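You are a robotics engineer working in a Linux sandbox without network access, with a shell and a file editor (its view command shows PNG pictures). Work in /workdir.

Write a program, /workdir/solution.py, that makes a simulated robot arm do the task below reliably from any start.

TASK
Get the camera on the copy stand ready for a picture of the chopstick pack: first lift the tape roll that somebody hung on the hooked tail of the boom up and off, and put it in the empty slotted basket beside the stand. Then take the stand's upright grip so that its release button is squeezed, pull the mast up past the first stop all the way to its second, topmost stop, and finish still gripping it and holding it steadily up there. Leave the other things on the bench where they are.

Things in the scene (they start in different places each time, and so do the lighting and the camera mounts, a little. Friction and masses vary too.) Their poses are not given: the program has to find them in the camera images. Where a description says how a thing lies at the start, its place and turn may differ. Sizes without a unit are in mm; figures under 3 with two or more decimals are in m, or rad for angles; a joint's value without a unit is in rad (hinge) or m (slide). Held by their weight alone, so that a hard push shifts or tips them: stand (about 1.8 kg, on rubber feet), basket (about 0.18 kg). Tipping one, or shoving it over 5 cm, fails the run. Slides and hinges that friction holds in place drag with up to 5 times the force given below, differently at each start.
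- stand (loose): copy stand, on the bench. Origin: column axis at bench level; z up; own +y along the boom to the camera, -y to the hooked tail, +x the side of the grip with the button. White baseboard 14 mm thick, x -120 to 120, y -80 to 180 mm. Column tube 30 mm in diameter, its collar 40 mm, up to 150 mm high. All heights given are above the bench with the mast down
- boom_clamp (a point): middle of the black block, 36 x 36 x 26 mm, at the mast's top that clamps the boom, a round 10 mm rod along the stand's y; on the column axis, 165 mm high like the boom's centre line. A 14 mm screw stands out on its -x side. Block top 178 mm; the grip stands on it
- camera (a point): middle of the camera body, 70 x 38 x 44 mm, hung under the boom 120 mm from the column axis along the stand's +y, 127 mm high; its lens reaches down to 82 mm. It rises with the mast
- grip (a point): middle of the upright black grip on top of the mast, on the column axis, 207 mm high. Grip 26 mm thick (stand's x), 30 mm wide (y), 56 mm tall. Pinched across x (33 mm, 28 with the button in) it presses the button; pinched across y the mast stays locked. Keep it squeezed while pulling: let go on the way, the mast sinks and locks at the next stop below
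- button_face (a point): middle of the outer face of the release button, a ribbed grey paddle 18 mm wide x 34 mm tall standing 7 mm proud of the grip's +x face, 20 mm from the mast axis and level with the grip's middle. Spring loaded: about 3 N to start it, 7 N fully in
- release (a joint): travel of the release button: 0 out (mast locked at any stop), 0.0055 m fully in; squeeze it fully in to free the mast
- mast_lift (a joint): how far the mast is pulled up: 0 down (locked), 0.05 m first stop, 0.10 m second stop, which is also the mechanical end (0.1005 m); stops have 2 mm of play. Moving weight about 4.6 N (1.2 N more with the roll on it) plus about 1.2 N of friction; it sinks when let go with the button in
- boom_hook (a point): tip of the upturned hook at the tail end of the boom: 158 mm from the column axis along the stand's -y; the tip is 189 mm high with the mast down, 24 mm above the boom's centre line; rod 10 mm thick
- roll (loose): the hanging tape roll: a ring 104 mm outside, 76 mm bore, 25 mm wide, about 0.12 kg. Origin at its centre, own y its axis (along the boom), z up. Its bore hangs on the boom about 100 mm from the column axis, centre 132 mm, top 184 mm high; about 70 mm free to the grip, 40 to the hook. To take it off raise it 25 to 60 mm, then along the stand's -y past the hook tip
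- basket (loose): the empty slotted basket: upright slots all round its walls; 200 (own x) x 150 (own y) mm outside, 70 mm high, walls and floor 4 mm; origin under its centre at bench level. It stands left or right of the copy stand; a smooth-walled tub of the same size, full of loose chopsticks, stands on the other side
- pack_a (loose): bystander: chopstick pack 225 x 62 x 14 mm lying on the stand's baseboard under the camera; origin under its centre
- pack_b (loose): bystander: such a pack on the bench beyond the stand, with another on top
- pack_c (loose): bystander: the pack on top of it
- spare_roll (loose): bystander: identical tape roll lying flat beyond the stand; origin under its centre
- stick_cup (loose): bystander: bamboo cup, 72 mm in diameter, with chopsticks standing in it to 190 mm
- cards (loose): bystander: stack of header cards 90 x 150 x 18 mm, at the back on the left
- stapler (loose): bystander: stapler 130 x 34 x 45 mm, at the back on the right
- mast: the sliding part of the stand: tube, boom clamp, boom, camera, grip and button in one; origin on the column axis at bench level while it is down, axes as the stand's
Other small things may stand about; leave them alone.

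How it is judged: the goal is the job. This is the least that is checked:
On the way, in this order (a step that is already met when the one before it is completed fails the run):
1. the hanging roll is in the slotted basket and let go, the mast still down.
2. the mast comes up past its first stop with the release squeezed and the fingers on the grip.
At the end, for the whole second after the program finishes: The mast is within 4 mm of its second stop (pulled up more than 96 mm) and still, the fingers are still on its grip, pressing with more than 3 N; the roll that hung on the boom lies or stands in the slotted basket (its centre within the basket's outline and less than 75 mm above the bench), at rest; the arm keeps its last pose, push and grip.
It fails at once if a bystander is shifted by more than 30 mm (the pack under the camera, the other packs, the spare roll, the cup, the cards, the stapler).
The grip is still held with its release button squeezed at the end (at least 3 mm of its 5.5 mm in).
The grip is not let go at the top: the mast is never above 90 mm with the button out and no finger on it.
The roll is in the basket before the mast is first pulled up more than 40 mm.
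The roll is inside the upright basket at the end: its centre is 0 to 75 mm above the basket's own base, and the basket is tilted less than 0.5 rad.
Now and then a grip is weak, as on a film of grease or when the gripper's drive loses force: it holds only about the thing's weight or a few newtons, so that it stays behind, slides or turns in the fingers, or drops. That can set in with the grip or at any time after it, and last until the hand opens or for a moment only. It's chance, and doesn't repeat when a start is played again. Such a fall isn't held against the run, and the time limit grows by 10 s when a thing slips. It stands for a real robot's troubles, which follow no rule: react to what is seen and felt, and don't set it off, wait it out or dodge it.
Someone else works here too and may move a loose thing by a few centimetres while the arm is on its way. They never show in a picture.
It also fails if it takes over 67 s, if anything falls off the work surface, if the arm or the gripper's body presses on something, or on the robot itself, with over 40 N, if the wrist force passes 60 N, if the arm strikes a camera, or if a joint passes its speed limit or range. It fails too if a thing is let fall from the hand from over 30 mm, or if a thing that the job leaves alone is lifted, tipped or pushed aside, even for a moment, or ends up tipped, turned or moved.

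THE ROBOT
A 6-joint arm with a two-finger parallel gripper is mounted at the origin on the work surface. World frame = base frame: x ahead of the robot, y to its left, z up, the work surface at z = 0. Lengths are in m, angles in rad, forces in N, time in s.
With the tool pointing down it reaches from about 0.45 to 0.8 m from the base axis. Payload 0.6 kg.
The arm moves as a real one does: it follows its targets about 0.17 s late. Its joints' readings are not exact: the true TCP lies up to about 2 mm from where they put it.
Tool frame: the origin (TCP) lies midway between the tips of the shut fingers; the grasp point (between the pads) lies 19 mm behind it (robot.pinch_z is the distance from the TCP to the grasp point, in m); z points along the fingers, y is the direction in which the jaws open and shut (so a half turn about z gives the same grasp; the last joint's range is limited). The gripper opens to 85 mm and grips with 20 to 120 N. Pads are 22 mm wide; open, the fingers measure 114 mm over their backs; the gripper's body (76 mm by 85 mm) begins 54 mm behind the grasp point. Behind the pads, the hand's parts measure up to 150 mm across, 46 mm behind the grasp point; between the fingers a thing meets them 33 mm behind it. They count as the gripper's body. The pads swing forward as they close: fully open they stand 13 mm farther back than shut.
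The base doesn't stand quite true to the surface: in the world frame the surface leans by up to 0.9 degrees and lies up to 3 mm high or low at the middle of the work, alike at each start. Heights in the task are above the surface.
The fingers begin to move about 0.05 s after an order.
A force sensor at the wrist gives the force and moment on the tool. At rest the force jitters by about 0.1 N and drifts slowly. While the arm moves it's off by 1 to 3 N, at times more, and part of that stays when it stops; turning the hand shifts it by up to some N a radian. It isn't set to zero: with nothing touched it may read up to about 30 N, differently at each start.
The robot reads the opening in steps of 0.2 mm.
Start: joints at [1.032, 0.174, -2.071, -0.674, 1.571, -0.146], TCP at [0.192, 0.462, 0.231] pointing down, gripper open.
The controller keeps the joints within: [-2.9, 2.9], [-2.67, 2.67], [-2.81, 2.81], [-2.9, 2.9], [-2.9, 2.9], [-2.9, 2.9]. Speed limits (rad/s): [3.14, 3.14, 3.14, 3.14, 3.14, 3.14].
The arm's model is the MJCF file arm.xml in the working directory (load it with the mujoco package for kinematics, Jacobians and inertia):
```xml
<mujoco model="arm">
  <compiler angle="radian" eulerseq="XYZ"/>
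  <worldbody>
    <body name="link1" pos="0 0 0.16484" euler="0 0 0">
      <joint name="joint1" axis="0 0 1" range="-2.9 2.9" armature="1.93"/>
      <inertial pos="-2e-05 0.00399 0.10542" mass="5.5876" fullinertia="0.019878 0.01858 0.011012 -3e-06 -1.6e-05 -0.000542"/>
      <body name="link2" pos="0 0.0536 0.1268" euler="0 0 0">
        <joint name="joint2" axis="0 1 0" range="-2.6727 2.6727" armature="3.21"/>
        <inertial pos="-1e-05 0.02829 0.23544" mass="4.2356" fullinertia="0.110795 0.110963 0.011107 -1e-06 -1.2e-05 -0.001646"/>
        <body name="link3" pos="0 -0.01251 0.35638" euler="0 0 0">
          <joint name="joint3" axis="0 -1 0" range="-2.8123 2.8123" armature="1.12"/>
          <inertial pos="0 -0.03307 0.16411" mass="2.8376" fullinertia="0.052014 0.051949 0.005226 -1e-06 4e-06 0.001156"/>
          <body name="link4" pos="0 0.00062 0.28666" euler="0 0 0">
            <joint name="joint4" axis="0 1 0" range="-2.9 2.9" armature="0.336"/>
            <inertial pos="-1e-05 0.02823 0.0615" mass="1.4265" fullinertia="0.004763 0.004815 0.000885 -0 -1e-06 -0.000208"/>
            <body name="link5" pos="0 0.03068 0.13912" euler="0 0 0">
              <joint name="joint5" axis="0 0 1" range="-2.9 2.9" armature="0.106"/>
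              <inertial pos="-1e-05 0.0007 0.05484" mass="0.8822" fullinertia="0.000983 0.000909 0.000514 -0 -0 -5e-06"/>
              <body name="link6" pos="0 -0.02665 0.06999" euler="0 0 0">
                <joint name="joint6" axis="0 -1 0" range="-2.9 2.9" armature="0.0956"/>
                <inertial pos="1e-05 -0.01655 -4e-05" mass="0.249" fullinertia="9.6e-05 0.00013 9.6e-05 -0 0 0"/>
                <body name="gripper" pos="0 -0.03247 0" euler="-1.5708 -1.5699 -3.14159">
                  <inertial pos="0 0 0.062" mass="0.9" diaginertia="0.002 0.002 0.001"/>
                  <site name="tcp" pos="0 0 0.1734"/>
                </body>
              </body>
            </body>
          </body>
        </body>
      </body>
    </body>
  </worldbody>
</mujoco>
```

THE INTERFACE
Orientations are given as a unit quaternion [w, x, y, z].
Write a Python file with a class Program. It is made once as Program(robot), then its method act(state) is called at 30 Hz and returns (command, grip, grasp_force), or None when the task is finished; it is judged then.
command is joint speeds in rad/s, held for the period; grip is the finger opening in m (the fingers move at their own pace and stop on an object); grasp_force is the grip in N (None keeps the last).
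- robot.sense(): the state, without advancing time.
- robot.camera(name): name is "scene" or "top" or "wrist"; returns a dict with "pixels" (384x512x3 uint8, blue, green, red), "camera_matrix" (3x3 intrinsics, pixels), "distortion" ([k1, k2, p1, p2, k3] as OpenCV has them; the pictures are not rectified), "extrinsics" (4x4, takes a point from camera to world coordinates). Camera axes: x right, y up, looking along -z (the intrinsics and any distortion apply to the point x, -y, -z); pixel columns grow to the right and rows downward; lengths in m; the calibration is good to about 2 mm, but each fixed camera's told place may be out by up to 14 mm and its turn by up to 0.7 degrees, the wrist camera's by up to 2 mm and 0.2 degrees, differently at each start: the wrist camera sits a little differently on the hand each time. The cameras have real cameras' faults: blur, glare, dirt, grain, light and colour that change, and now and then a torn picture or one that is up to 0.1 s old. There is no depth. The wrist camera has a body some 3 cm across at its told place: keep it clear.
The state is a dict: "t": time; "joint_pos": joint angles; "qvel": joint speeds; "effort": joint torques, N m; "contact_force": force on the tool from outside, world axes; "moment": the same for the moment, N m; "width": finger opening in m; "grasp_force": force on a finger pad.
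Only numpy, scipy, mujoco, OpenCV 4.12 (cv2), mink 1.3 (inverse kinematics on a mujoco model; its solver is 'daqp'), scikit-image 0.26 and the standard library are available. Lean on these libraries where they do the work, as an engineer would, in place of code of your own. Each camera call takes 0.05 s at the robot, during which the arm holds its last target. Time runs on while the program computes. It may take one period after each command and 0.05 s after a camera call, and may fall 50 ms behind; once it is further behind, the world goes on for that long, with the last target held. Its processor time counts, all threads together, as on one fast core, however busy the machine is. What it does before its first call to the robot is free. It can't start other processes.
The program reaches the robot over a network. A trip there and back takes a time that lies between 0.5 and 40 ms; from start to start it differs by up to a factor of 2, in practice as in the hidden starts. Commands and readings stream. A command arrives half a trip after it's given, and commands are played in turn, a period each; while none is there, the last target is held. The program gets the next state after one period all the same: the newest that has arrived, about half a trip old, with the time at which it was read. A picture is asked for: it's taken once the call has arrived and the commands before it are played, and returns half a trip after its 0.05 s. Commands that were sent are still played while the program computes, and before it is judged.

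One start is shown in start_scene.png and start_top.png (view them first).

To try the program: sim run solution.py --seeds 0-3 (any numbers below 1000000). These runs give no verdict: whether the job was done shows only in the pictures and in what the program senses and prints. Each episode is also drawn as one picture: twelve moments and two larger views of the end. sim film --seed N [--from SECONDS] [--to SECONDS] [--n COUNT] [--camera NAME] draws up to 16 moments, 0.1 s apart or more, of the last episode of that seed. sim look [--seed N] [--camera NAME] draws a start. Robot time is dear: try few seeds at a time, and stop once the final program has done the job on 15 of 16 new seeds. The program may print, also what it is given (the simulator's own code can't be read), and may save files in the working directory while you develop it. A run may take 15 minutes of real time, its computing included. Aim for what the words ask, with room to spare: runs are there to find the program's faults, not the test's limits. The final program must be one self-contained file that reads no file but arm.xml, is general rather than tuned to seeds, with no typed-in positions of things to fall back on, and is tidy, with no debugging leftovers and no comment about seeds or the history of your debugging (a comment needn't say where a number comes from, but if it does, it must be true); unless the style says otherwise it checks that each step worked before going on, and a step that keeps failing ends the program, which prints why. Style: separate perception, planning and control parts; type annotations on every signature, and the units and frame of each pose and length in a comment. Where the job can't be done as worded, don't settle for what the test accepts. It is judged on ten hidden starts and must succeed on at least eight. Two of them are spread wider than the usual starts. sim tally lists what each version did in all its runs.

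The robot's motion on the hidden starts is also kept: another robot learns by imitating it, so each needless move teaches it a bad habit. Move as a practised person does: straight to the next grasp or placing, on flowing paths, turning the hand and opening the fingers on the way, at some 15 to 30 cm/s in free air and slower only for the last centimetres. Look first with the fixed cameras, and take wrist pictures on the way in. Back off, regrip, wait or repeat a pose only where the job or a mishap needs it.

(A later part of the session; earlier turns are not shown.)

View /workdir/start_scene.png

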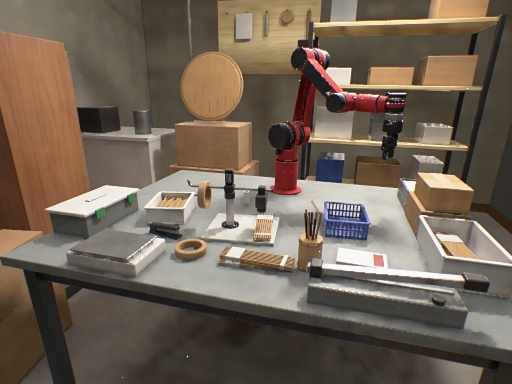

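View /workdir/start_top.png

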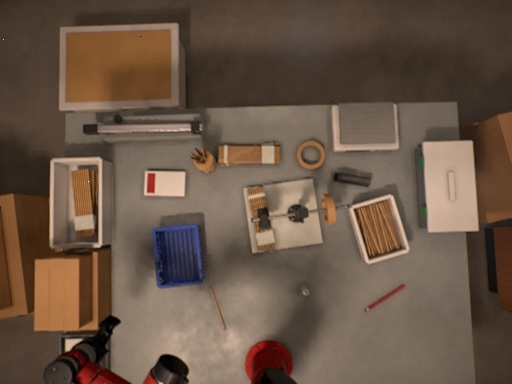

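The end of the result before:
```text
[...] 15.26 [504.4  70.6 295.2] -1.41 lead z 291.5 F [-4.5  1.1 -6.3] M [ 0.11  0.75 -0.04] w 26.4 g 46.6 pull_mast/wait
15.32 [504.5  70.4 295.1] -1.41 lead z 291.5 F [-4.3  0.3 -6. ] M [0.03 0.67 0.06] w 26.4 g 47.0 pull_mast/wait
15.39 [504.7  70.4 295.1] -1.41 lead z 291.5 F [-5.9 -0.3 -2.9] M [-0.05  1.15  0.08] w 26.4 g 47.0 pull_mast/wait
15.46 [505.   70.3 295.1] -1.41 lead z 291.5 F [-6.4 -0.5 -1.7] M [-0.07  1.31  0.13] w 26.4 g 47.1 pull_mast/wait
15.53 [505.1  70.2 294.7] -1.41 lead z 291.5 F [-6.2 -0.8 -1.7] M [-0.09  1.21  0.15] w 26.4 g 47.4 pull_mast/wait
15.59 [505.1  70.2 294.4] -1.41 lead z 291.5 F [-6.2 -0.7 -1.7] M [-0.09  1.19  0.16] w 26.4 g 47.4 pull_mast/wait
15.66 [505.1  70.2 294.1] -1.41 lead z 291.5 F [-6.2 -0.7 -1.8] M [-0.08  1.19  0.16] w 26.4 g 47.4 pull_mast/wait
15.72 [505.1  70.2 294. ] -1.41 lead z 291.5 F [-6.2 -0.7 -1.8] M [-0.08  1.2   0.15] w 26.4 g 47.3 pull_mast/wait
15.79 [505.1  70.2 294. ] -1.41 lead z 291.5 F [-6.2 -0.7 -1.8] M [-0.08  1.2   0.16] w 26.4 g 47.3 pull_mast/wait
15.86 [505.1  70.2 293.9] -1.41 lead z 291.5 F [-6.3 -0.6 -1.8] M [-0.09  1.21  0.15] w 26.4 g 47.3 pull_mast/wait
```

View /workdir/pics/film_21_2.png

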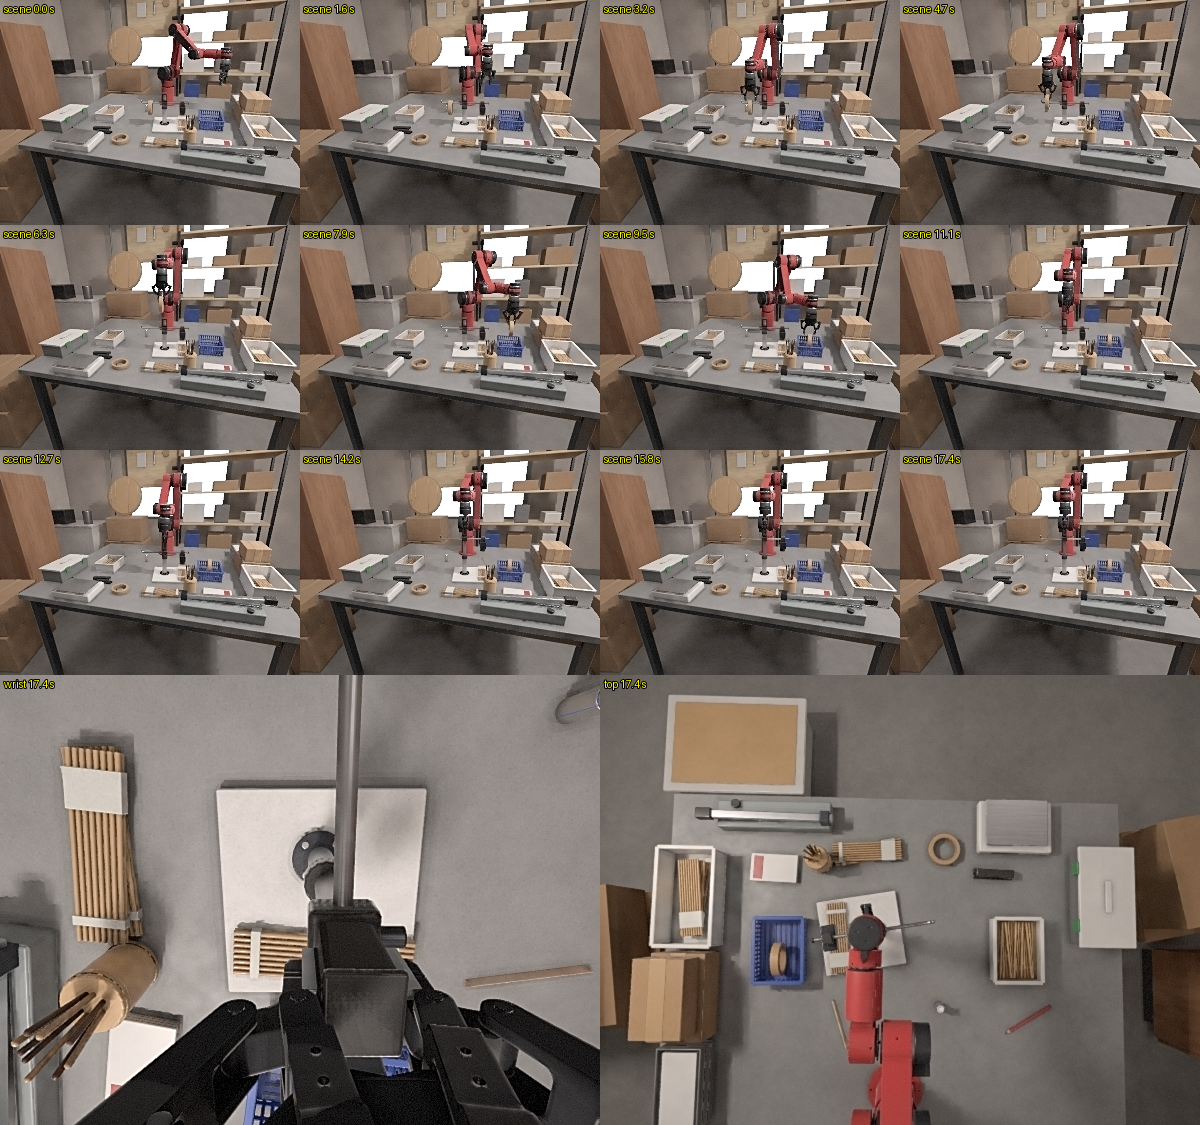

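```bash
cd /workdir; python - <<'E'
s=open('src/a_head.py').read()
s=s.replace("CUP = [","TUB = [BASKET[0]._replace(cue=BRIGHT)]\nCUP = [")
open('src/a_head.py','w').write(s)

s=open('src/b_percep.py').read()
s=s.replace('''    def __init__(self, shot: dict[str, Array]) -> None:
        self.matrix''','''    def __init__(self, shot: dict[str, Array], thinnest: int = 1) -> None:
        """Tan streaks narrower than `thinnest` (px), such as chopsticks, are wiped out."""
        self.matrix''')
s=s.replace("        self.cues = np.stack([light, -light, tan, -tan])","""        solid = cv2.morphologyEx(tan, cv2.MORPH_OPEN,
                                 cv2.getStructuringElement(cv2.MORPH_ELLIPSE, (thinnest, thinnest)))
        self.cues = np.stack([light, -light, solid, -tan])""")
s=s.replace('''    def read(self, cue''','''    def shows(self, pixels: Array) -> Array:
        """Which of the pixels (..., 2) lie well inside the picture."""
        column, row = pixels[..., 0], pixels[..., 1]
        return (column > 3) & (row > 3) & (column < self.size[0] - 5) & (row < self.size[1] - 5)

    def read(self, cue''')
s=s.replace("inside = np.all((pixels > 3) & (pixels < view.size - 4), axis=1)","inside = view.shows(pixels)")
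s=s.replace("        scores = np.clip(contrast, -1.0, 1.0).mean(axis=1)\n","""        # A missing edge counts against a pose, one beyond the picture does not; ties go to staying put.
        scores = (np.mean((np.clip(contrast, -1.0, 1.0) - 0.3) * view.shows(moved), axis=1)
                  - np.hypot(*shifts.T) - 0.1 * abs(turn))
""")
a=s.index("def blobs("); b=s.index("def find_stand")
s=s[:a]+'''def peaks(chart: Array, count: int) -> Array:
    """World x, y (m) of a bench map's highest peaks."""
    cells = peak_local_max(chart, min_distance=6, num_peaks=count)
    return np.c_[BENCH_X[cells[:, 0]], BENCH_Y[cells[:, 1]]]


def blobs(chart: Array, radius: float, count: int) -> Array:
    """World x, y (m) of the strongest spots of about this radius (m) on a bench map."""
    sigma = radius / BENCH_CELL / 1.5
    return peaks(cv2.GaussianBlur(chart, (0, 0), sigma) - cv2.GaussianBlur(chart, (0, 0), 2 * sigma),
                 count)


def rings(chart: Array, count: int) -> Array:
    """World x, y (m) of the places on a bench map that look most like a roll lying flat."""
    cells = BENCH_CELL * np.arange(-13, 14)
    off_wall = np.abs(np.hypot(cells, cells[:, None]) - (ROLL_RADIUS + BORE_RADIUS) / 2)
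    wall, around = off_wall < 0.006, off_wall < 0.02
    return peaks(cv2.filter2D(chart, -1, wall / wall.sum() - around / around.sum()), count)


def best_of(fits: Iterable[Fit]) -> Fit:
    return max(fits, key=lambda fit: fit.support, default=Fit(np.eye(4), 0.0))


'''+s[b:]
a=s.index("    fits = [fit_outline(top, STAND")
s=s[:a]+'''    return best_of(fit_outline(top, STAND, pose, (0.025, 0.025, 0.2), RESTING)
                   for _, pose in guesses[:3])


def find_box(top: View, parts: Sequence[Part], filling: int, screens: Sequence[Part] = ()) -> Fit:
    """Search the bench for the basket or the tub: a rim round a large patch of the `filling` cue."""
    return best_of(fit_outline(top, parts, make_pose((x, y, 0.0), (0, 0, yaw)), (0.025, 0.025, 0.5),
                               RESTING, screens)
                   for x, y in blobs(bench_map(top, filling, 0.04), 0.08, 4 if filling == TAN else 1)
                   for yaw in (-np.pi / 3, 0.0, np.pi / 3))


def find_cup(top: View) -> Fit:
    """Search the bench for the cup, the one tall bystander."""
    return best_of(fit_outline(top, CUP, make_pose((x, y, 0.0)), (0.02, 0.02, 0.0), RESTING)
                   for x, y in blobs(bench_map(top, TAN, 0.06), 0.036, 8))


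def find_loose_roll(view: View, screens: Sequence[Part], others: Sequence[Pose]) -> Fit:
    """Search a view for a roll that lies, stands or leans on the bench, away from `others`."""
    def attempt(places: Array, height: float, tilt: float, yaws: Vector) -> Fit:
        fits = (fit_outline(view, ROLL, make_pose((x, y, height), (0, 0, yaw))
                            @ make_pose((0, 0, 0), (tilt, 0, 0)),
                            (0.03, 0.03, 0.27 * (len(yaws) > 1)), FALLEN, screens)
                for x, y in places for yaw in yaws)
        return best_of(fit for fit in fits if is_roll(view, fit.pose) and all(
            np.linalg.norm((fit.pose - other)[:2, 3]) > 0.05 for other in others))

    lying = rings(bench_map(view, TAN, ROLL_WIDTH), 4)
    upright = blobs(bench_map(view, TAN, ROLL_RADIUS), 0.03, 6)
    best = best_of([attempt(lying, ROLL_WIDTH / 2, np.pi / 2, [0.0]),
                    attempt(rings(bench_map(view, TAN, 0.075), 3), 0.06, np.pi / 2, [0.0])])
    sixths = np.arange(6) / 6
    for search in ((upright, ROLL_RADIUS, 0.0, np.pi * sixths),
                   (lying, 0.035, 1.1, 2 * np.pi * sixths),
                   (upright, ROLL_RADIUS, 0.55, 2 * np.pi * sixths)):
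        if best.support < 0.85:
            best = best_of([best, attempt(*search)])
    return best


def is_roll(view: View, pose: Pose) -> bool:
    """Whether a roll at this pose would be near the bench, mostly in the picture, and tan there."""
    wall = view.project(transform(pose, cylinder((ROLL_RADIUS + BORE_RADIUS) / 2, (0.0,), axis=1)))
    tan = view.read(TAN, wall) > np.median(view.cues[TAN, ::8, ::8]) + 0.8
    return bool(0.0 < pose[2, 3] < 0.12 and np.mean(tan & view.shows(wall)) > 0.65)


class Scene:
    """Where the things are (poses in the world frame), kept up to date from the cameras."""

    GOOD = 0.5  # least support of a fit that is believed

    def __init__(self, camera: Callable[[str], dict[str, Array]], tool: Pose) -> None:
        """`tool` is the pose of the hand, which must be at rest."""
        self.camera = camera
        self.tool_in_eye = relative(camera("wrist")["extrinsics"], tool)
        self.stand = self.basket = self.roll = self.cup = np.eye(4)
        self.tub: Pose | None = None  # looked for only once the roll has fallen
        self.lift = 0.0  # m, how far the mast is up
        self.held: Pose | None = None  # the roll in the tool frame, while it is gripped
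        self.levels: list[Array] = []  # per wrist fit: the stand's height (m) and its z axis' x, y
        self.first_view: View | None = None  # the top view of the undisturbed bench
        self.stand_from_top = np.zeros(2)  # m, world x, y of the stand according to that view

    def survey(self) -> bool:
        """Find everything in the top camera; tell whether that worked."""
        top = self.first_view = View(self.camera("top"))
        stand = find_stand(top)
        roll = fit_outline(top, ROLL, stand.pose @ make_pose(ROLL_ON_BOOM), (0, 0.05, 0), HANGING)
        self.stand, self.roll, self.cup = stand.pose, roll.pose, find_cup(top).pose
        basket = find_box(top, BASKET, BLUE, self.mast_parts() + placed(ROLL, self.roll))
        self.basket, self.stand_from_top = basket.pose, stand.pose[:2, 3]
        return min(stand.support, roll.support, basket.support) > self.GOOD

    def align_top_camera(self) -> None:
        """Correct the top camera's told place, and what it saw, by the wrist's fix on the stand."""
        shift = make_pose((*(self.stand[:2, 3] - self.stand_from_top), 0.0))
        self.first_view.eye = transform(shift, self.first_view.eye)
        self.basket, self.cup = shift @ self.basket, shift @ self.cup
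        self.stand_from_top = self.stand[:2, 3]

    def mast_parts(self) -> list[Part]:
        """The mast in the world frame."""
        return placed(MAST, self.stand @ make_pose((0, 0, self.lift)))

    def bench_height(self, point: Array) -> float:
        """World z (m) of the bench under a world point: the plane that the stand rests on."""
        return float(self.stand[2, 3] - (point[:2] - self.stand[:2, 3]) @ self.stand[:2, 2])

    def roll_on_boom(self) -> bool:
        """Whether the boom or its hook runs through the roll."""
        x, y, z = relative(self.stand, self.roll)[:3, 3]
        return bool(HOOK_Y - 0.018 < y < 0.0 and np.hypot(x, z - BOOM_HEIGHT) < ROLL_RADIUS)

    def roll_in_basket(self) -> bool:
        centre = relative(self.basket, self.roll)[:3, 3]
        return bool(np.all(np.abs(centre[:2]) < BASKET_HALF - 0.008) and centre[2] < 0.068)

    def wrist_view(self, width: float) -> tuple[View, list[Part]]:
        """A wrist picture and the hand (world frame) in it. A held roll's pose is refreshed."""
        shot = self.camera("wrist")
        view, tool = View(shot, thinnest=7), shot["extrinsics"] @ self.tool_in_eye
        hand = placed(hand_parts(width), tool)
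        if self.held is not None:
            fit = fit_outline(view, ROLL, tool @ self.held, (0.01, 0, 0), PINCHED, hand)
            if fit.support < 0.8:  # it may have swung or slid down between the pads
                fit = best_of([fit, *(fit_outline(view, ROLL, tool @ make_pose((0, 0, sag)) @ self.held,
                                                  (0.04, 0, 0), PINCHED, hand) for sag in (0.012, 0.03))])
            if fit.support > self.GOOD:
                self.held = relative(tool, fit.pose)
            self.roll = tool @ self.held
        return view, hand

    def track_stand(self, view: View, hand: Sequence[Part]) -> Pose | None:
        """Update the stand; return its pose as this one picture has it, or None if unseen."""
        if not view.shows(view.project(transform(self.stand, (0, 0, 0.1)))):
            return None
        parts = STAND_BASE + placed(MAST, make_pose((0, 0, self.lift)))
        fit = fit_outline(view, parts, self.stand, (0.06, 0.06, 0.2), LEANING,
                          [*hand, *placed(ROLL, self.roll)])
        if fit.support < self.GOOD:
            return None
        # Height and lean cannot change, so their medians outvote a stale or torn picture.
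        self.levels.append(np.r_[fit.pose[2, 3], fit.pose[:2, 2]])
        height, up_x, up_y = np.median(self.levels, axis=0)
        x, y, _ = transform(fit.pose, (0, 0, BOOM_HEIGHT))
        self.stand = (make_pose((x, y, height + BOOM_HEIGHT), (-up_y, up_x, 0))
                      @ make_pose((0, 0, -BOOM_HEIGHT), (0, 0, yaw_of(fit.pose))))
        return fit.pose

    # Each see_... method updates one thing from a wrist view and tells whether it was found.

    def see_stand(self, view: View, hand: Sequence[Part]) -> bool:
        return self.track_stand(view, hand) is not None

    def see_mast_lift(self, view: View, hand: Sequence[Part]) -> bool:
        fit = best_of(fit_outline(view, MAST, self.stand @ make_pose((0, 0, lift)), (0.003, 0.003, 0),
                                  SLIDING, hand) for lift in np.linspace(0.0, 0.1, 21))
        if fit.support > 0.3:
            self.lift = max(0.0, relative(self.stand, fit.pose)[2, 3])
        return fit.support > 0.3

    def see_hanging_roll(self, view: View, hand: Sequence[Part]) -> bool:
        stand = self.track_stand(view, hand)
        if stand is None:
            return False
        fit = fit_outline(view, ROLL, stand @ make_pose(ROLL_ON_BOOM), (0.005, 0.06, 0.2), HANGING,
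                          hand)
        hung = relative(stand, fit.pose)
        if fit.support < self.GOOD or abs(hung[2, 3] - ROLL_ON_BOOM[2]) > 0.02:
            return False
        hung[2, 3] = ROLL_ON_BOOM[2]
        self.roll = self.stand @ hung
        return True

    def see_loose_roll(self, view: View, hand: Sequence[Part]) -> bool:
        fit = fit_outline(view, ROLL, self.roll, (0.045, 0.045, 0.2), FALLEN,
                          [*hand, *self.mast_parts()])
        if fit.support > self.GOOD:
            self.roll = fit.pose
        return fit.support > self.GOOD

    def see_basket(self, view: View, hand: Sequence[Part]) -> bool:
        if not view.shows(view.project(self.basket[:3, 3])):
            return False
        fit = fit_outline(view, BASKET, self.basket, (0.07, 0.07, 0.2), RESTING,
                          [*hand, *self.mast_parts(), *placed(ROLL, self.roll)])
        if fit.support > self.GOOD:
            self.basket = fit.pose
            self.basket[2, 3] = self.bench_height(fit.pose[:3, 3])
        return fit.support > self.GOOD

    def see_lost_roll(self, view: View, hand: Sequence[Part]) -> bool:
        """Try the boom, then the bench under the hand, then the top camera."""
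        self.see_basket(view, hand)
        if self.see_hanging_roll(view, hand):
            return True
        self.tub = find_box(self.first_view, TUB, TAN).pose
        spare = rings(bench_map(self.first_view, TAN, ROLL_WIDTH), 1)[0]
        others = [self.cup, make_pose((*spare, 0.0))]
        fit = find_loose_roll(view, [*hand, *self.mast_parts()], others)
        if fit.support < 0.6:
            top = View(self.camera("top"))
            top.eye = self.first_view.eye
            fit = find_loose_roll(top, self.mast_parts(), others)
            if fit.support < 0.8:
                return False
        self.roll = fit.pose
        return True

    def clutter(self, point: Array) -> float:
        """How uneven the undisturbed bench looked round a world point (m): 0 bare, 1 cluttered."""
        patch = grid(*[np.linspace(-0.018, 0.018, 7)] * 2, (0.015,)) + point * (1, 1, 0)
        return min(1.0, float(self.first_view.read(BRIGHT, self.first_view.project(patch)).std()))


'''
s=s.replace('''RESTING = (0.01, 0.01, 0.002, 0.003, 0.003, 0.1)  # slack of a thing that stands on the bench
''','''
# Slacks for fit_outline: along (m) and about (rad) the thing's own x, y, z.
RESTING = (0.01, 0.01, 0.002, 0.003, 0.003, 0.1)  # a thing that stands on the bench
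LEANING = (0.01, 0.01, 0.005, 0.005, 0.005, 0.1)  # the stand, which also tells how the bench lies
SLIDING = (0.001, 0.001, 0.005, 0.001, 0.001, 0.005)  # the mast in its column
HANGING = (0.002, 0.01, 0.002, 0.02, 0.001, 0.1)  # the roll on the boom
PINCHED = (0.01, 0.001, 0.01, 0.01, 0.001, 0.01)  # the roll between the pads
FALLEN = (0.01, 0.01, 0.01, 0.15, 0.001, 0.15)  # the roll wherever it came to rest
''')
open('src/b_percep.py','w').write(s)
s=open('src/a_head.py').read().replace("Generator, Sequence","Generator, Iterable, Sequence"); open('src/a_head.py','w').write(s)

s=open('src/c_plan.py').read()
a=s.index("def obstacles"); b=s.index("def hand_points")
s=s[:a]+'''def obstacles(scene: Scene) -> list[Block]:
    mast = scene.stand @ make_pose((0, 0, scene.lift))
    blocks = [Block(mast, (-0.020, 0.020), (-0.020, 0.020), GRIP_TOP),
              Block(mast, (-0.032, 0.0), (-0.007, 0.007), 0.172),  # clamp screw
              Block(mast, (-0.005, 0.005), (HOOK_Y, 0.165), 0.172),  # boom
              Block(mast, (-0.005, 0.005), (HOOK_Y - 0.005, HOOK_Y + 0.01), 0.194),  # hook
              Block(mast, (-0.035, 0.035), (0.100, 0.140), 0.180),  # camera
              Block(scene.cup, (-0.05, 0.05), (-0.05, 0.05), 0.190)]
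    (x, y), (lip_x, lip_y) = BASKET_HALF - BASKET_WALL, BASKET_HALF + 0.006
    for box in (scene.basket, scene.tub):
        if box is not None:
            blocks += [Block(box, (x, lip_x), (-lip_y, lip_y), BASKET_HEIGHT),
                       Block(box, (-lip_x, -x), (-lip_y, lip_y), BASKET_HEIGHT),
                       Block(box, (-lip_x, lip_x), (y, lip_y), BASKET_HEIGHT),
                       Block(box, (-lip_x, lip_x), (-lip_y, -y), BASKET_HEIGHT)]
    return blocks


'''+s[b:]
s=s.replace('''    shares = np.linspace(0, 1, 31)
''','''    span = np.linalg.norm((goal - start)[:2])
    if span < 0.008 and abs(goal[3] - start[3]) < 0.15:
        return []
    shares = np.linspace(0, 1, 31)
''').replace("[:, None] * np.linalg.norm((goal - start)[:2])","[:, None] * span").replace("hand_points(OPENING, scene.held))\n    floor","hand_points(opening, scene.held))\n    floor")
s=s.replace("def route(scene: Scene, start: Hand, goal: Hand, rise: float, drop: float) -> list[Waypoint]:","def route(scene: Scene, start: Hand, goal: Hand, opening: float, rise: float,\n          drop: float) -> list[Waypoint]:")
s=s.replace("Waypoint(clear, 0.15)","Waypoint(clear, 0.13)")
a=s.index("def basket_spot"); b=s.index("def mast_grasp")
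s=s[:a]+'''def lies_flat(roll: Pose) -> bool:
    return bool(abs(roll[2, 1]) > 0.7)


def roll_opening(roll: Pose) -> float:
    """How far (m) the fingers open to take or leave a roll at this pose."""
    return RIM_OPENING if lies_flat(roll) else OPENING


def fallen_grasps(scene: Scene) -> list[Hand]:
    """Pinches on a fallen roll: across its wall if it lies flat, else across its faces at the top."""
    centre, axis = scene.roll[:3, 3], scene.roll[:3, 1] * np.copysign(1, scene.roll[2, 1])
    if lies_flat(scene.roll):
        spokes = np.cross(axis, cylinder(1.0, (0.0,), sides=16))
        spokes /= np.linalg.norm(spokes, axis=1, keepdims=True)
        pinches = [(centre + 0.045 * spoke - 0.005 * axis, spoke, -axis) for spoke in spokes]
    else:
        up = (UP[:3] - axis[2] * axis) / np.hypot(*axis[:2])
        pinches = [(centre + 0.024 * up, scene.roll[:3, 1], -up)]
    hands = []
    for tip, jaws, fingers in pinches:
        tool = make_pose((*tip[:2], max(tip[2], scene.bench_height(tip) + 0.007)))
        for side in (jaws, -jaws):
            tool[:3, :3] = np.c_[np.cross(side, fingers), side, fingers]
            hands.append(hand_at(tool))
    return hands


def best_fallen_grasp(scene: Scene) -> int:
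    """The index in fallen_grasps with most room, bare bench for the outer finger and an easy reach."""
    hands = np.array(fallen_grasps(scene))
    room = clearance(hands, hand_points(roll_opening(scene.roll), None), obstacles(scene))
    centre = scene.roll[:3, 3]
    clutter = np.array([scene.clutter(centre + 1.6 * (hand[:3] - centre)) for hand in hands])
    turn = np.abs(hands[:, 3] - np.arctan2(hands[:, 1], hands[:, 0]))
    stretch = np.maximum(np.abs(np.hypot(hands[:, 0], hands[:, 1]) - 0.6) - 0.17, 0.0)
    return int(np.argmax(np.minimum(room, 0.02) - 0.01 * clutter - 0.003 * turn ** 2 - 0.2 * stretch))


class BasketSpot:
    """Chooses where in the basket the held roll goes, and keeps to that while it stays good."""

    def __init__(self, scene: Scene, heading: float) -> None:
        """`heading` (rad, world) is the hand's present one."""
        self.scene, self.heading = scene, heading
        square = wrap(yaw_of(scene.basket) - heading, np.pi)  # rad, the turn that lines the two up
        shifts = np.linspace(-0.03, 0.03, 5)
        # Per option: x, y (m, basket frame) of the roll's centre and the hand's turn (rad).
        self.options = grid(shifts, shifts, (0.0, square, square - np.pi / 2, square + np.pi / 2))
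        self.costs = 0.15 * np.hypot(*self.options[:, :2].T) + 0.006 * np.abs(self.options[:, 2])
        self.choice = int(self.costs.argmin())

    def aim(self) -> Hand:
        """The hand pose at which the roll touches the basket's floor."""
        scene = self.scene
        hang = transform(scene.held, ROLL[0].corners)[:, 2].max()  # m, TCP to the roll's bottom
        hands = []
        for x, y, turn in self.options:
            hand = np.r_[transform(scene.basket, (x, y, BASKET_WALL + hang)), self.heading + turn, 0, 0]
            hand[:2] -= tool_pose(hand)[:2, :3] @ scene.held[:3, 3]
            hands.append(hand_at(tool_pose(hand)))
        room = clearance(hands, hand_points(roll_opening(scene.roll), scene.held), obstacles(scene))
        merit = np.minimum(room, 0.025) - self.costs
        merit[self.choice] += 0.004
        self.choice = int(merit.argmax())
        return hands[self.choice]


'''+s[b:]
open('src/c_plan.py','w').write(s)

s=open('src/d_control.py').read()
s=s.replace("GRIP_FORCE = 45.0","GRIP_FORCE = 30.0")
a=s.index("    def rest_at"); b=s.index("    def force(")
s=s[:a]+'''    def rest_at(self, hand: Hand) -> None:
        """Drop the path and aim for this pose at once."""
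        self.lead, self.path = hand, np.empty((0, 6))
        self.track = np.tile(hand, (len(self.SMOOTHING), 1))
        self.pending = np.zeros(6)  # the part of a path shift that is still to be eased in
        self.idle = 0  # periods since the path ran out

    def halt(self) -> None:
        self.rest_at(self.hand)

    def follow(self, waypoints: Sequence[Waypoint]) -> None:
        self.path = timed_path(self.lead, waypoints)

    def shift_path(self, change: Hand) -> None:
        """Ease the motion under way over by a small change of pose."""
        self.lead, self.path, self.track = self.lead + change, self.path + change, self.track + change
        self.pending = self.pending + change

    def distance_to(self, hand: Hand) -> float:
        """From the sensed TCP (m)."""
        return float(np.linalg.norm((hand - self.hand)[:3]))

    def arrived(self, tolerance: float = 0.004) -> bool:
        """Whether the hand is within `tolerance` (m) of the path's end, or as near as it will get."""
        return not len(self.path) and (self.distance_to(self.lead) < tolerance or self.idle > 30)

'''+s[b:]
s=s.replace('''        if len(self.path):
            self.lead, self.path = self.path[0], self.path[1:]
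        self.track.append(self.lead)
        target = np.average(self.track, axis=0, weights=self.SMOOTHING)
''','''        self.idle += 1
        if len(self.path):
            self.lead, self.path, self.idle = self.path[0], self.path[1:], 0
        self.track = np.r_[self.track[1:], [self.lead]]
        self.pending = 0.75 * self.pending
        target = np.average(self.track, axis=0, weights=self.SMOOTHING) - self.pending
''')
open('src/d_control.py','w').write(s)
E
cat > src/e_task.py <<'E'
# ======================================================================================
# The job
# ======================================================================================

Steps = Generator[None, None, None]  # yields once for each control period
Sight = Callable[[View, Sequence[Part]], bool]  # one of Scene's see_... methods


class Mishap(Exception):
    """A step did not work; the message says how."""


class Program:
    """Runs the job as a generator that act() advances by one control period at a time."""

    TRIES = 4
    BUMP, SNAG, TOUCH = 7.0, 4.0, 2.5  # N: a collision, the roll caught on the hook, a gentle contact

    def __init__(self, robot: Any) -> None:
        model = mujoco.MjModel.from_xml_path("arm.xml")
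        self.arm = Arm(model, robot.sense())
        self.scene = Scene(robot.camera, self.arm.tool)
        self.roll_grasp = self.arm.hand  # where the fingers last closed on the roll
        self.steps = self.job()

    def act(self, state: State) -> Command | None:
        self.arm.update(state)
        try:
            next(self.steps)
        except StopIteration:
            return None
        except Mishap as mishap:
            print(f"Giving up: {mishap}.")
            return None
        return self.arm.command()

    def job(self) -> Steps:
        if not any(self.scene.survey() for _ in range(self.TRIES)):
            raise Mishap("the top camera does not show the stand, the roll and the basket")
        yield from self.persist(self.stow_roll, self.recover_roll)
        yield from self.persist(self.raise_mast, self.recover_mast)
        print("Done: the roll is in the basket and the mast is held at its top stop.")

    def persist(self, step: Callable[[], Steps], recover: Callable[[], Steps]) -> Steps:
        """Do a step; after a mishap recover and do it again, a few times at most."""
        for attempt in range(1, self.TRIES + 1):
            try:
                if attempt > 1:
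                    yield from recover()
                yield from step()
                return
            except Mishap as mishap:
                if attempt == self.TRIES:
                    raise
                print(f"At {self.arm.time:.1f} s {mishap}; trying again.")

    # ---- shared moves ----

    def look(self, sight: Sight) -> bool:
        return sight(*self.scene.wrist_view(self.arm.width))

    def wait(self, duration: float) -> Steps:
        for _ in range(round(duration / PERIOD)):
            yield

    def watchful_tick(self) -> Steps:
        """One period of free motion: a Mishap if the hand hits something or loses the roll."""
        arm, scene = self.arm, self.scene
        yield
        jolt = arm.jolt()
        if scene.held is not None:
            scene.roll = arm.tool @ scene.held
            if arm.width < 0.009:
                arm.halt()
                raise Mishap("the roll slipped out of the fingers")
            if scene.roll_on_boom() and jolt @ scene.stand[:3, 1] > self.SNAG:
                arm.halt()
                raise Mishap("the roll caught on the boom")
        if np.linalg.norm(jolt) > self.BUMP:
            arm.rest_at(arm.hand + np.r_[0.006 * jolt / np.linalg.norm(jolt), 0, 0, 0])
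            yield from self.wait(0.4)
            arm.forces.clear()
            raise Mishap("the hand ran into something")

    def finish_path(self) -> Steps:
        while not self.arm.arrived():
            yield from self.watchful_tick()

    def lower_until_contact(self, push: float) -> Steps:
        """Go on along the path until the upward force on the hand jumps by `push` (N)."""
        while not self.arm.arrived(0.002):
            yield
            if self.arm.jolt()[2] > push:
                self.arm.halt()

    def approach(self, aim: Callable[[], Hand], sight: Sight, opening: float, entry: float,
                 room: float, ending: Callable[[Hand], list[Waypoint]] = slowly_to) -> Steps:
        """Head for a goal from above, correcting it from wrist pictures taken on the way in.

        Returns after the last picture, with the `ending` of the path still under way. Over the last
        `entry` (m) the hand is beside the thing and may be off sideways by no more than `room` (m).
        """
        arm = self.arm
        for _ in range(self.TRIES):
            goal, seen = aim(), False
            arm.follow(route(self.scene, arm.lead, goal, max(opening, arm.width), 0.0, entry + 0.05)
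                       + ending(goal))
            marks = entry + np.array([0.22, 0.11, 0.035])  # m from the goal: where to take pictures
            while len(marks):
                yield from self.watchful_tick()
                if arm.hand[2] > BASKET_HEIGHT:
                    arm.opening = opening
                distance = arm.distance_to(goal)
                if distance > marks[0]:
                    if arm.arrived():
                        raise Mishap("the goal is out of reach")
                    continue
                marks = marks[marks < distance - 0.02]
                if not self.look(sight):
                    continue
                change, seen = aim() - goal, True
                error = np.linalg.norm(change[:2]) + 0.05 * np.linalg.norm(change[3:])  # m
                if error > room + 0.2 * max(0.0, distance - entry - 0.03):
                    arm.halt()
                    break
                arm.shift_path(change)
                goal = goal + change
            else:
                if seen:
                    return
                arm.halt()
                raise Mishap("the wrist camera did not find what the hand was heading for")
        raise Mishap("the goal keeps moving")

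    def close_fingers(self, narrowest: float, widest: float, thing: str) -> Steps:
        """Grip, and check that the grip is firm and as wide (m) as the thing should make it."""
        arm = self.arm
        arm.opening = 0.0
        widths = deque([np.inf], maxlen=3)
        for _ in range(round(1.0 / PERIOD)):
            yield
            widths.append(arm.width)
            if (np.ptp(widths) < 0.0005 and arm.pad_force > arm.GRIP_FORCE / 2
                    and narrowest < arm.width < widest):
                return
        raise Mishap(f"the fingers got no firm hold of {thing}")

    def open_fingers(self, opening: float) -> Steps:
        """Open to `opening` (m); returns once the pads are well off the thing."""
        self.arm.opening = opening
        for _ in range(round(1.0 / PERIOD)):
            if self.arm.width > 0.65 * opening:
                break
            yield
        self.scene.held = None
        self.arm.forces.clear()

    # ---- the roll ----

    def stow_roll(self) -> Steps:
        if self.scene.held is None:
            if self.scene.roll_in_basket():
                return
            yield from self.unhook_roll() if self.scene.roll_on_boom() else self.pick_up_roll()
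        yield from self.set_roll_down()

    def grip_roll(self, thickness: float) -> Steps:
        """Finish the approach and close on a part of the roll that is this thick (m)."""
        yield from self.finish_path()
        yield from self.close_fingers(thickness - 0.004, thickness + 0.005, "the roll")
        self.roll_grasp = self.arm.lead
        self.scene.held = relative(self.arm.tool, self.scene.roll)
        self.arm.forces.clear()

    def unhook_roll(self) -> Steps:
        arm, scene = self.arm, self.scene
        yield from self.approach(lambda: hanging_grasp(scene), scene.see_hanging_roll, OPENING,
                                 entry=0.04, room=0.012)
        scene.align_top_camera()
        yield from self.grip_roll(ROLL_WIDTH)
        as_gripped = scene.held[:3, 3]
        arm.follow(unhooking(scene, self.roll_grasp))
        while arm.distance_to(self.roll_grasp) < 0.028 and len(arm.path):
            yield from self.watchful_tick()
        scene.wrist_view(arm.width)
        if np.linalg.norm(scene.held[:3, 3] - as_gripped) > 0.011:
            arm.halt()
            raise Mishap("the roll slid in the fingers")
        while len(arm.path):
            yield from self.watchful_tick()

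    def pick_up_roll(self) -> Steps:
        arm, scene = self.arm, self.scene
        choice, flat = best_fallen_grasp(scene), lies_flat(scene.roll)

        def aim() -> Hand:
            if lies_flat(scene.roll) != flat:
                raise Mishap("the fallen roll toppled")
            return fallen_grasps(scene)[choice]

        yield from self.approach(aim, scene.see_loose_roll, roll_opening(scene.roll),
                                 entry=0.05, room=0.012)
        yield from self.grip_roll(ROLL_RADIUS - BORE_RADIUS if flat else ROLL_WIDTH)
        arm.follow([Waypoint(arm.lead + 0.09 * UP, 0.15)])
        while len(arm.path):
            yield
        arm.forces.clear()

    def set_roll_down(self) -> Steps:
        arm, scene = self.arm, self.scene
        spot = BasketSpot(scene, arm.lead[3])
        yield from self.approach(spot.aim, scene.see_basket, 0.0, entry=BASKET_HEIGHT, room=0.035,
                                 ending=touching_down)
        floor = spot.aim()
        while arm.hand[2] > floor[2] + 0.008 and not arm.arrived():
            yield from self.watchful_tick()
        yield from self.lower_until_contact(self.TOUCH)
        scene.roll = arm.tool @ scene.held
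        yield from self.open_fingers(roll_opening(scene.roll))

        # The result is checked on the way to the grip.
        released = arm.lead
        arm.follow(route(scene, released, mast_grasp(scene, released[3]), arm.opening, 0.09, 0.09))
        while arm.distance_to(released) < 0.06 and len(arm.path):
            yield from self.watchful_tick()
        view, hand = scene.wrist_view(arm.width)
        scene.see_basket(view, hand)
        if not (scene.see_loose_roll(view, hand) and scene.roll_in_basket()):
            yield from self.wait(0.15)
            if not (self.look(scene.see_loose_roll) and scene.roll_in_basket()):
                raise Mishap("the roll is not where it was put")

    def recover_roll(self) -> Steps:
        """Get back to a known state: the roll in hand and clear, or let go of and located."""
        arm, scene = self.arm, self.scene
        if scene.held is not None and arm.width > 0.009:
            if not scene.roll_on_boom():
                arm.follow([Waypoint(arm.lead + max(0.02, 0.22 - arm.lead[2]) * UP, 0.2)])
                yield from self.finish_path()
                return
            above = self.roll_grasp + (arm.lead[2] - self.roll_grasp[2]) * UP
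            arm.follow([Waypoint(above, NEAR_SPEED), Waypoint(self.roll_grasp, 0.04)])
            yield from self.lower_until_contact(self.TOUCH)
        yield from self.open_fingers(roll_opening(scene.roll))
        yield from self.wait(0.5)  # for the roll to come to rest
        if scene.roll_on_boom() and self.look(scene.see_hanging_roll):
            return
        for vantage in vantages(arm.lead):
            arm.follow([*route(scene, arm.lead, vantage, arm.opening, vantage[2] - arm.lead[2], 0.0),
                        Waypoint(vantage, FREE_SPEED)])
            yield from self.finish_path()
            if self.look(scene.see_lost_roll):
                return
        raise Mishap("the roll is nowhere to be seen")

    # ---- the mast ----

    def raise_mast(self) -> Steps:
        arm, scene = self.arm, self.scene
        heading = mast_grasp(scene, arm.path[-1, 3] if len(arm.path) else arm.lead[3])[3]
        yield from self.approach(lambda: mast_grasp(scene, heading), scene.see_stand, OPENING,
                                 entry=0.04, room=0.008)
        yield from self.finish_path()
        unloaded = arm.force(4)[2]  # N
        yield from self.close_fingers(*SQUEEZED, "the grip and its button")
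        yield from self.pull_to_top_stop(unloaded)
        for _ in range(round(0.4 / PERIOD)):
            yield
            self.check_squeeze()
        if unloaded - arm.force(4)[2] < 0.0:
            raise Mishap("the mast's weight is not on the hand")

    def check_squeeze(self) -> None:
        if not SQUEEZED[0] < self.arm.width < SQUEEZED[1] or self.arm.pad_force < 10.0:
            self.arm.halt()
            raise Mishap("the fingers lost their squeeze on the button")

    def pull_to_top_stop(self, unloaded: float) -> Steps:
        """Pull until the end stop is felt. `unloaded` is the force reading's z (N) with a free hand."""
        arm, scene = self.arm, self.scene
        start, travel = np.r_[arm.lead[:2], arm.hand[2], arm.lead[3:]], TOP_STOP - scene.lift
        doubt = 0.001 if scene.lift == 0.0 else 0.006  # m; a lift read from a picture is less sure
        arm.follow([Waypoint(along_mast(scene, start, travel - doubt), NEAR_SPEED),
                    Waypoint(along_mast(scene, start, travel + 0.016), 0.01)])
        pulls = [0.0]  # N
        while not arm.arrived(0.002):
            yield
            self.check_squeeze()
            pull, left = unloaded - arm.force()[2], travel - (arm.hand[2] - start[2])
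            if left < doubt + 0.001 and pull > np.quantile(pulls, 0.7) + self.TOUCH:
                arm.rest_at(along_mast(scene, start, travel - left - 0.0003))
                return
            if pull > 17.0:
                arm.halt()
                raise Mishap("the mast jammed below its top stop")
            pulls.append(pull)
        raise Mishap("the mast's top stop was not felt")

    def recover_mast(self) -> Steps:
        """Ease the mast down if it is still in the fingers, let go, and see where it stands."""
        arm, scene = self.arm, self.scene
        if arm.opening > 0.0:
            arm.follow([Waypoint(arm.lead + 0.04 * UP, NEAR_SPEED)])
            yield from self.finish_path()
            return
        yield from self.wait(0.2)
        height = arm.lead[2] - mast_grasp(scene, arm.lead[3])[2] + scene.lift  # m, of the hand
        if arm.width > 0.02 and height > 0.005:
            locks = not SQUEEZED[0] < arm.width < SQUEEZED[1] and height > TOP_STOP / 2
            arm.follow([Waypoint(along_mast(scene, arm.lead, locks * TOP_STOP / 2 - height), 0.05)])
            yield from self.lower_until_contact(14.0)
        yield from self.open_fingers(OPENING)
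        yield from self.wait(0.4)  # for the mast to sink to a stop
        if not self.look(scene.see_mast_lift):
            raise Mishap("the mast's height cannot be made out")
E
python - <<'E'
s=open('/workdir/src/c_plan.py').read()
s=s.replace("TOP_STOP = 0.100  # m, of mast lift\n","TOP_STOP = 0.100  # m, of mast lift\nSQUEEZED = (0.0258, 0.0285)  # m, the range the opening reads on the grip with its button in\n")
s=s.replace("def hanging_grasp",'''def slowly_to(goal: Hand) -> list[Waypoint]:
    return [Waypoint(goal, NEAR_SPEED)]


def touching_down(goal: Hand) -> list[Waypoint]:
    """Creep through the height at which contact is expected."""
    return [Waypoint(goal + 0.005 * UP, 0.15), Waypoint(goal - 0.010 * UP, TOUCH_SPEED)]


def hanging_grasp''')
open('/workdir/src/c_plan.py','w').write(s)
E
cat > dev/t5.py <<'E'
exec(open('dev/lib.py').read())
m=mujoco.MjModel.from_xml_path('arm.xml'); ims=[]
for i in range(18):
    d=load(f's{i}'); a=Arm(m,d['state']); sc=Scene(lambda n:d[n],a.tool); t=time.process_time(); ok=sc.survey(); t1=time.process_time()
    tub=find_box(sc.first_view,TUB,TAN); sp=rings(bench_map(sc.first_view,TAN,.025),1)[0]
    fp=find_loose_roll(sc.first_view,sc.mast_parts(),[sc.cup,make_pose((*sp,0)),sc.roll]); t2=time.process_time()
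    g=hanging_grasp(sc); sc.held=relative(tool_pose(g),sc.roll); u=unhooking(sc,g); spot=BasketSpot(sc,g[3]); t3=time.process_time(); h=spot.aim(); t4=time.process_time()
    r=route(sc,u[-1].hand,h,.025,0,.12); cl=clearance([h],hand_points(OPENING,sc.held),obstacles(sc)); sc.held=None
    r2=route(sc,h,mast_grasp(sc,h[3]),OPENING,.09,.09)
    print(i,ok,'%.3f %.2f %.3f'%(t1-t,t2-t1,t4-t3),'tub %.2f false %.2f'%(tub.support,fp.support),p6(fp.pose)[:3],spot.options[spot.choice],cl,[int(w.hand[2]*1e3) for w in r],[int(w.hand[2]*1e3) for w in r2])
    ims.append(draw(d['top'],[(TUB,tub.pose,[]),(CUP,sc.cup,[]),(BASKET,sc.basket,[]),(ROLL,fp.pose,[]),(ROLL,make_pose((*sp,.012),(np.pi/2,0,0)),[])])[190:590,210:850])
sheet([cv2.resize(i,None,fx=.75,fy=.75,interpolation=cv2.INTER_AREA) for i in ims],4,'z.png')
for n,idx in(('p2',(-3,-4,-7)),('p3',(-3,-4,-7))):
    log,shots=load(n); S=find_stand(View(shots[0][2])).pose
    for k in idx:
        c=shots[k][2]; sc.camera=lambda n:c; sc.stand=S; sc.lift=0; sc.levels=[]; v,h=sc.wrist_view(.06); sc.see_stand(v,h); print(n,sc.see_mast_lift(v,h),sc.lift)
log,shots,fits=load('r2')
for k in (11,12,14,19):
    c=shots[k][2]; sc.camera=lambda n:c; sc.stand=log[-1][6]; print(k,sc.see_mast_lift(*sc.wrist_view(.058 if k==11 else .027)),sc.lift)
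f=[f for f in fits if f[0]==8][1]; F=fit_outline(View(shots[8][2]),BASKET,f[5],f[6],f[7],[Part(*p) for p in f[4]]); print(p6(F.pose),F.support)
E
OMP_NUM_THREADS=1 python dev/t5.py
```

View /workdir/pics/z.png

```text
0 True 0.069 0.50 0.011 tub 0.93 false 0.68 [750.8 146.3  53.7] [0.     0.     0.5578] [0.028] [301, 301, 298, 190] [160, 274, 282]
1 True 0.072 0.48 0.011 tub 0.72 false 0.68 [752.7  89.8  55.8] [0. 0. 0.] [0.0213] [189, 190] [160, 281]
2 True 0.068 0.47 0.011 tub 0.97 false 0.88 [551.  195.6  52. ] [0. 0. 0.] [0.0222] [302, 343, 343, 280, 191] [161, 220, 275, 283]
3 True 0.066 0.48 0.011 tub 0.89 false 0.94 [423.6 170.9  52.2] [0. 0. 0.] [0.0229] [190, 191] [161, 233, 282]
4 True 0.068 0.48 0.011 tub 0.83 false 0.81 [680.9 131.8  51.8] [0.     0.     0.2777] [0.028] [188, 190] [160, 272, 280]
5 True 0.065 0.49 0.012 tub 0.97 false 0.72 [732.1  56.8  52.8] [-0.015   0.      0.1483] [0.0197] [188, 191] [161, 232, 273, 281]
6 True 0.069 0.46 0.011 tub 0.71 false 0.68 [632.2 428.   49.4] [ 0.      0.     -0.3589] [0.028] [301, 342, 342, 283, 190] [160, 282]
7 True 0.064 0.47 0.010 tub 0.72 false 0.68 [797.4  13.5  52.6] [0. 0. 0.] [0.0146] [189, 191] [161, 232, 273, 281]
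8 True 0.062 0.47 0.011 tub 0.90 false 0.76 [411.7 364.   50.6] [ 0.      0.     -0.2843] [0.028] [190, 191] [161, 282]
9 True 0.064 0.49 0.011 tub 0.77 false 0.77 [586.5 396.8  51. ] [0. 0. 0.] [0.0232] [190, 191] [161, 233, 282]
10 True 0.065 0.48 0.011 tub 0.97 false 0.68 [809.8  35.4  54.1] [0. 0. 0.] [0.0216] [189, 191] [161, 232, 273, 281]
11 True 0.064 0.48 0.011 tub 0.91 false 0.67 [750.5  42.7  59.5] [0.     0.     0.5334] [0.028] [190, 190] [160, 234, 283]
12 True 0.063 0.46 0.011 tub 0.65 false 0.77 [639.3 448.3  51. ] [0. 0. 0.] [0.0233] [300, 341, 341, 278, 191] [161, 281]
13 True 0.071 0.48 0.010 tub 0.96 false 0.72 [ 525.1 -415.3   36. ] [0. 0. 0.] [0.0275] [301, 342, 342, 284, 191] [161, 282]
14 True 0.063 0.47 0.011 tub 0.97 false 0.65 [817.5  56.4  52.9] [-0.015  0.     0.   ] [0.0221] [189, 191] [161, 232, 273, 282]
15 True 0.067 0.46 0.011 tub 1.00 false 0.72 [790.   39.   54.5] [0. 0. 0.] [0.021] [190, 192] [162, 233, 274, 282]
16 True 0.064 0.46 0.011 tub 0.68 false 0.81 [ 447.8 -370.2   54.1] [0. 0. 0.] [0.0225] [300, 341, 341, 278, 191] [161, 218, 273, 281]
17 True 0.063 0.46 0.011 tub 0.93 false 0.83 [611.9 164.1  51.6] [0. 0. 0.] [0.0271] [189, 191] [161, 281]
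p2 True 0.010100648380020644
p2 True 0.01162856033110241
p2 False 0
p3 True 0.003594792518017394
p3 True 0.004480882051996824
p3 False 0
11 True 0.0035179211070768936
12 True 0.01528895766224241
14 True 0.09860764368956057
19 True 0.09043534491490231
[405.3 368.9   0.2  -0.1  -0.1   1.3] 0.6463639736175537
```

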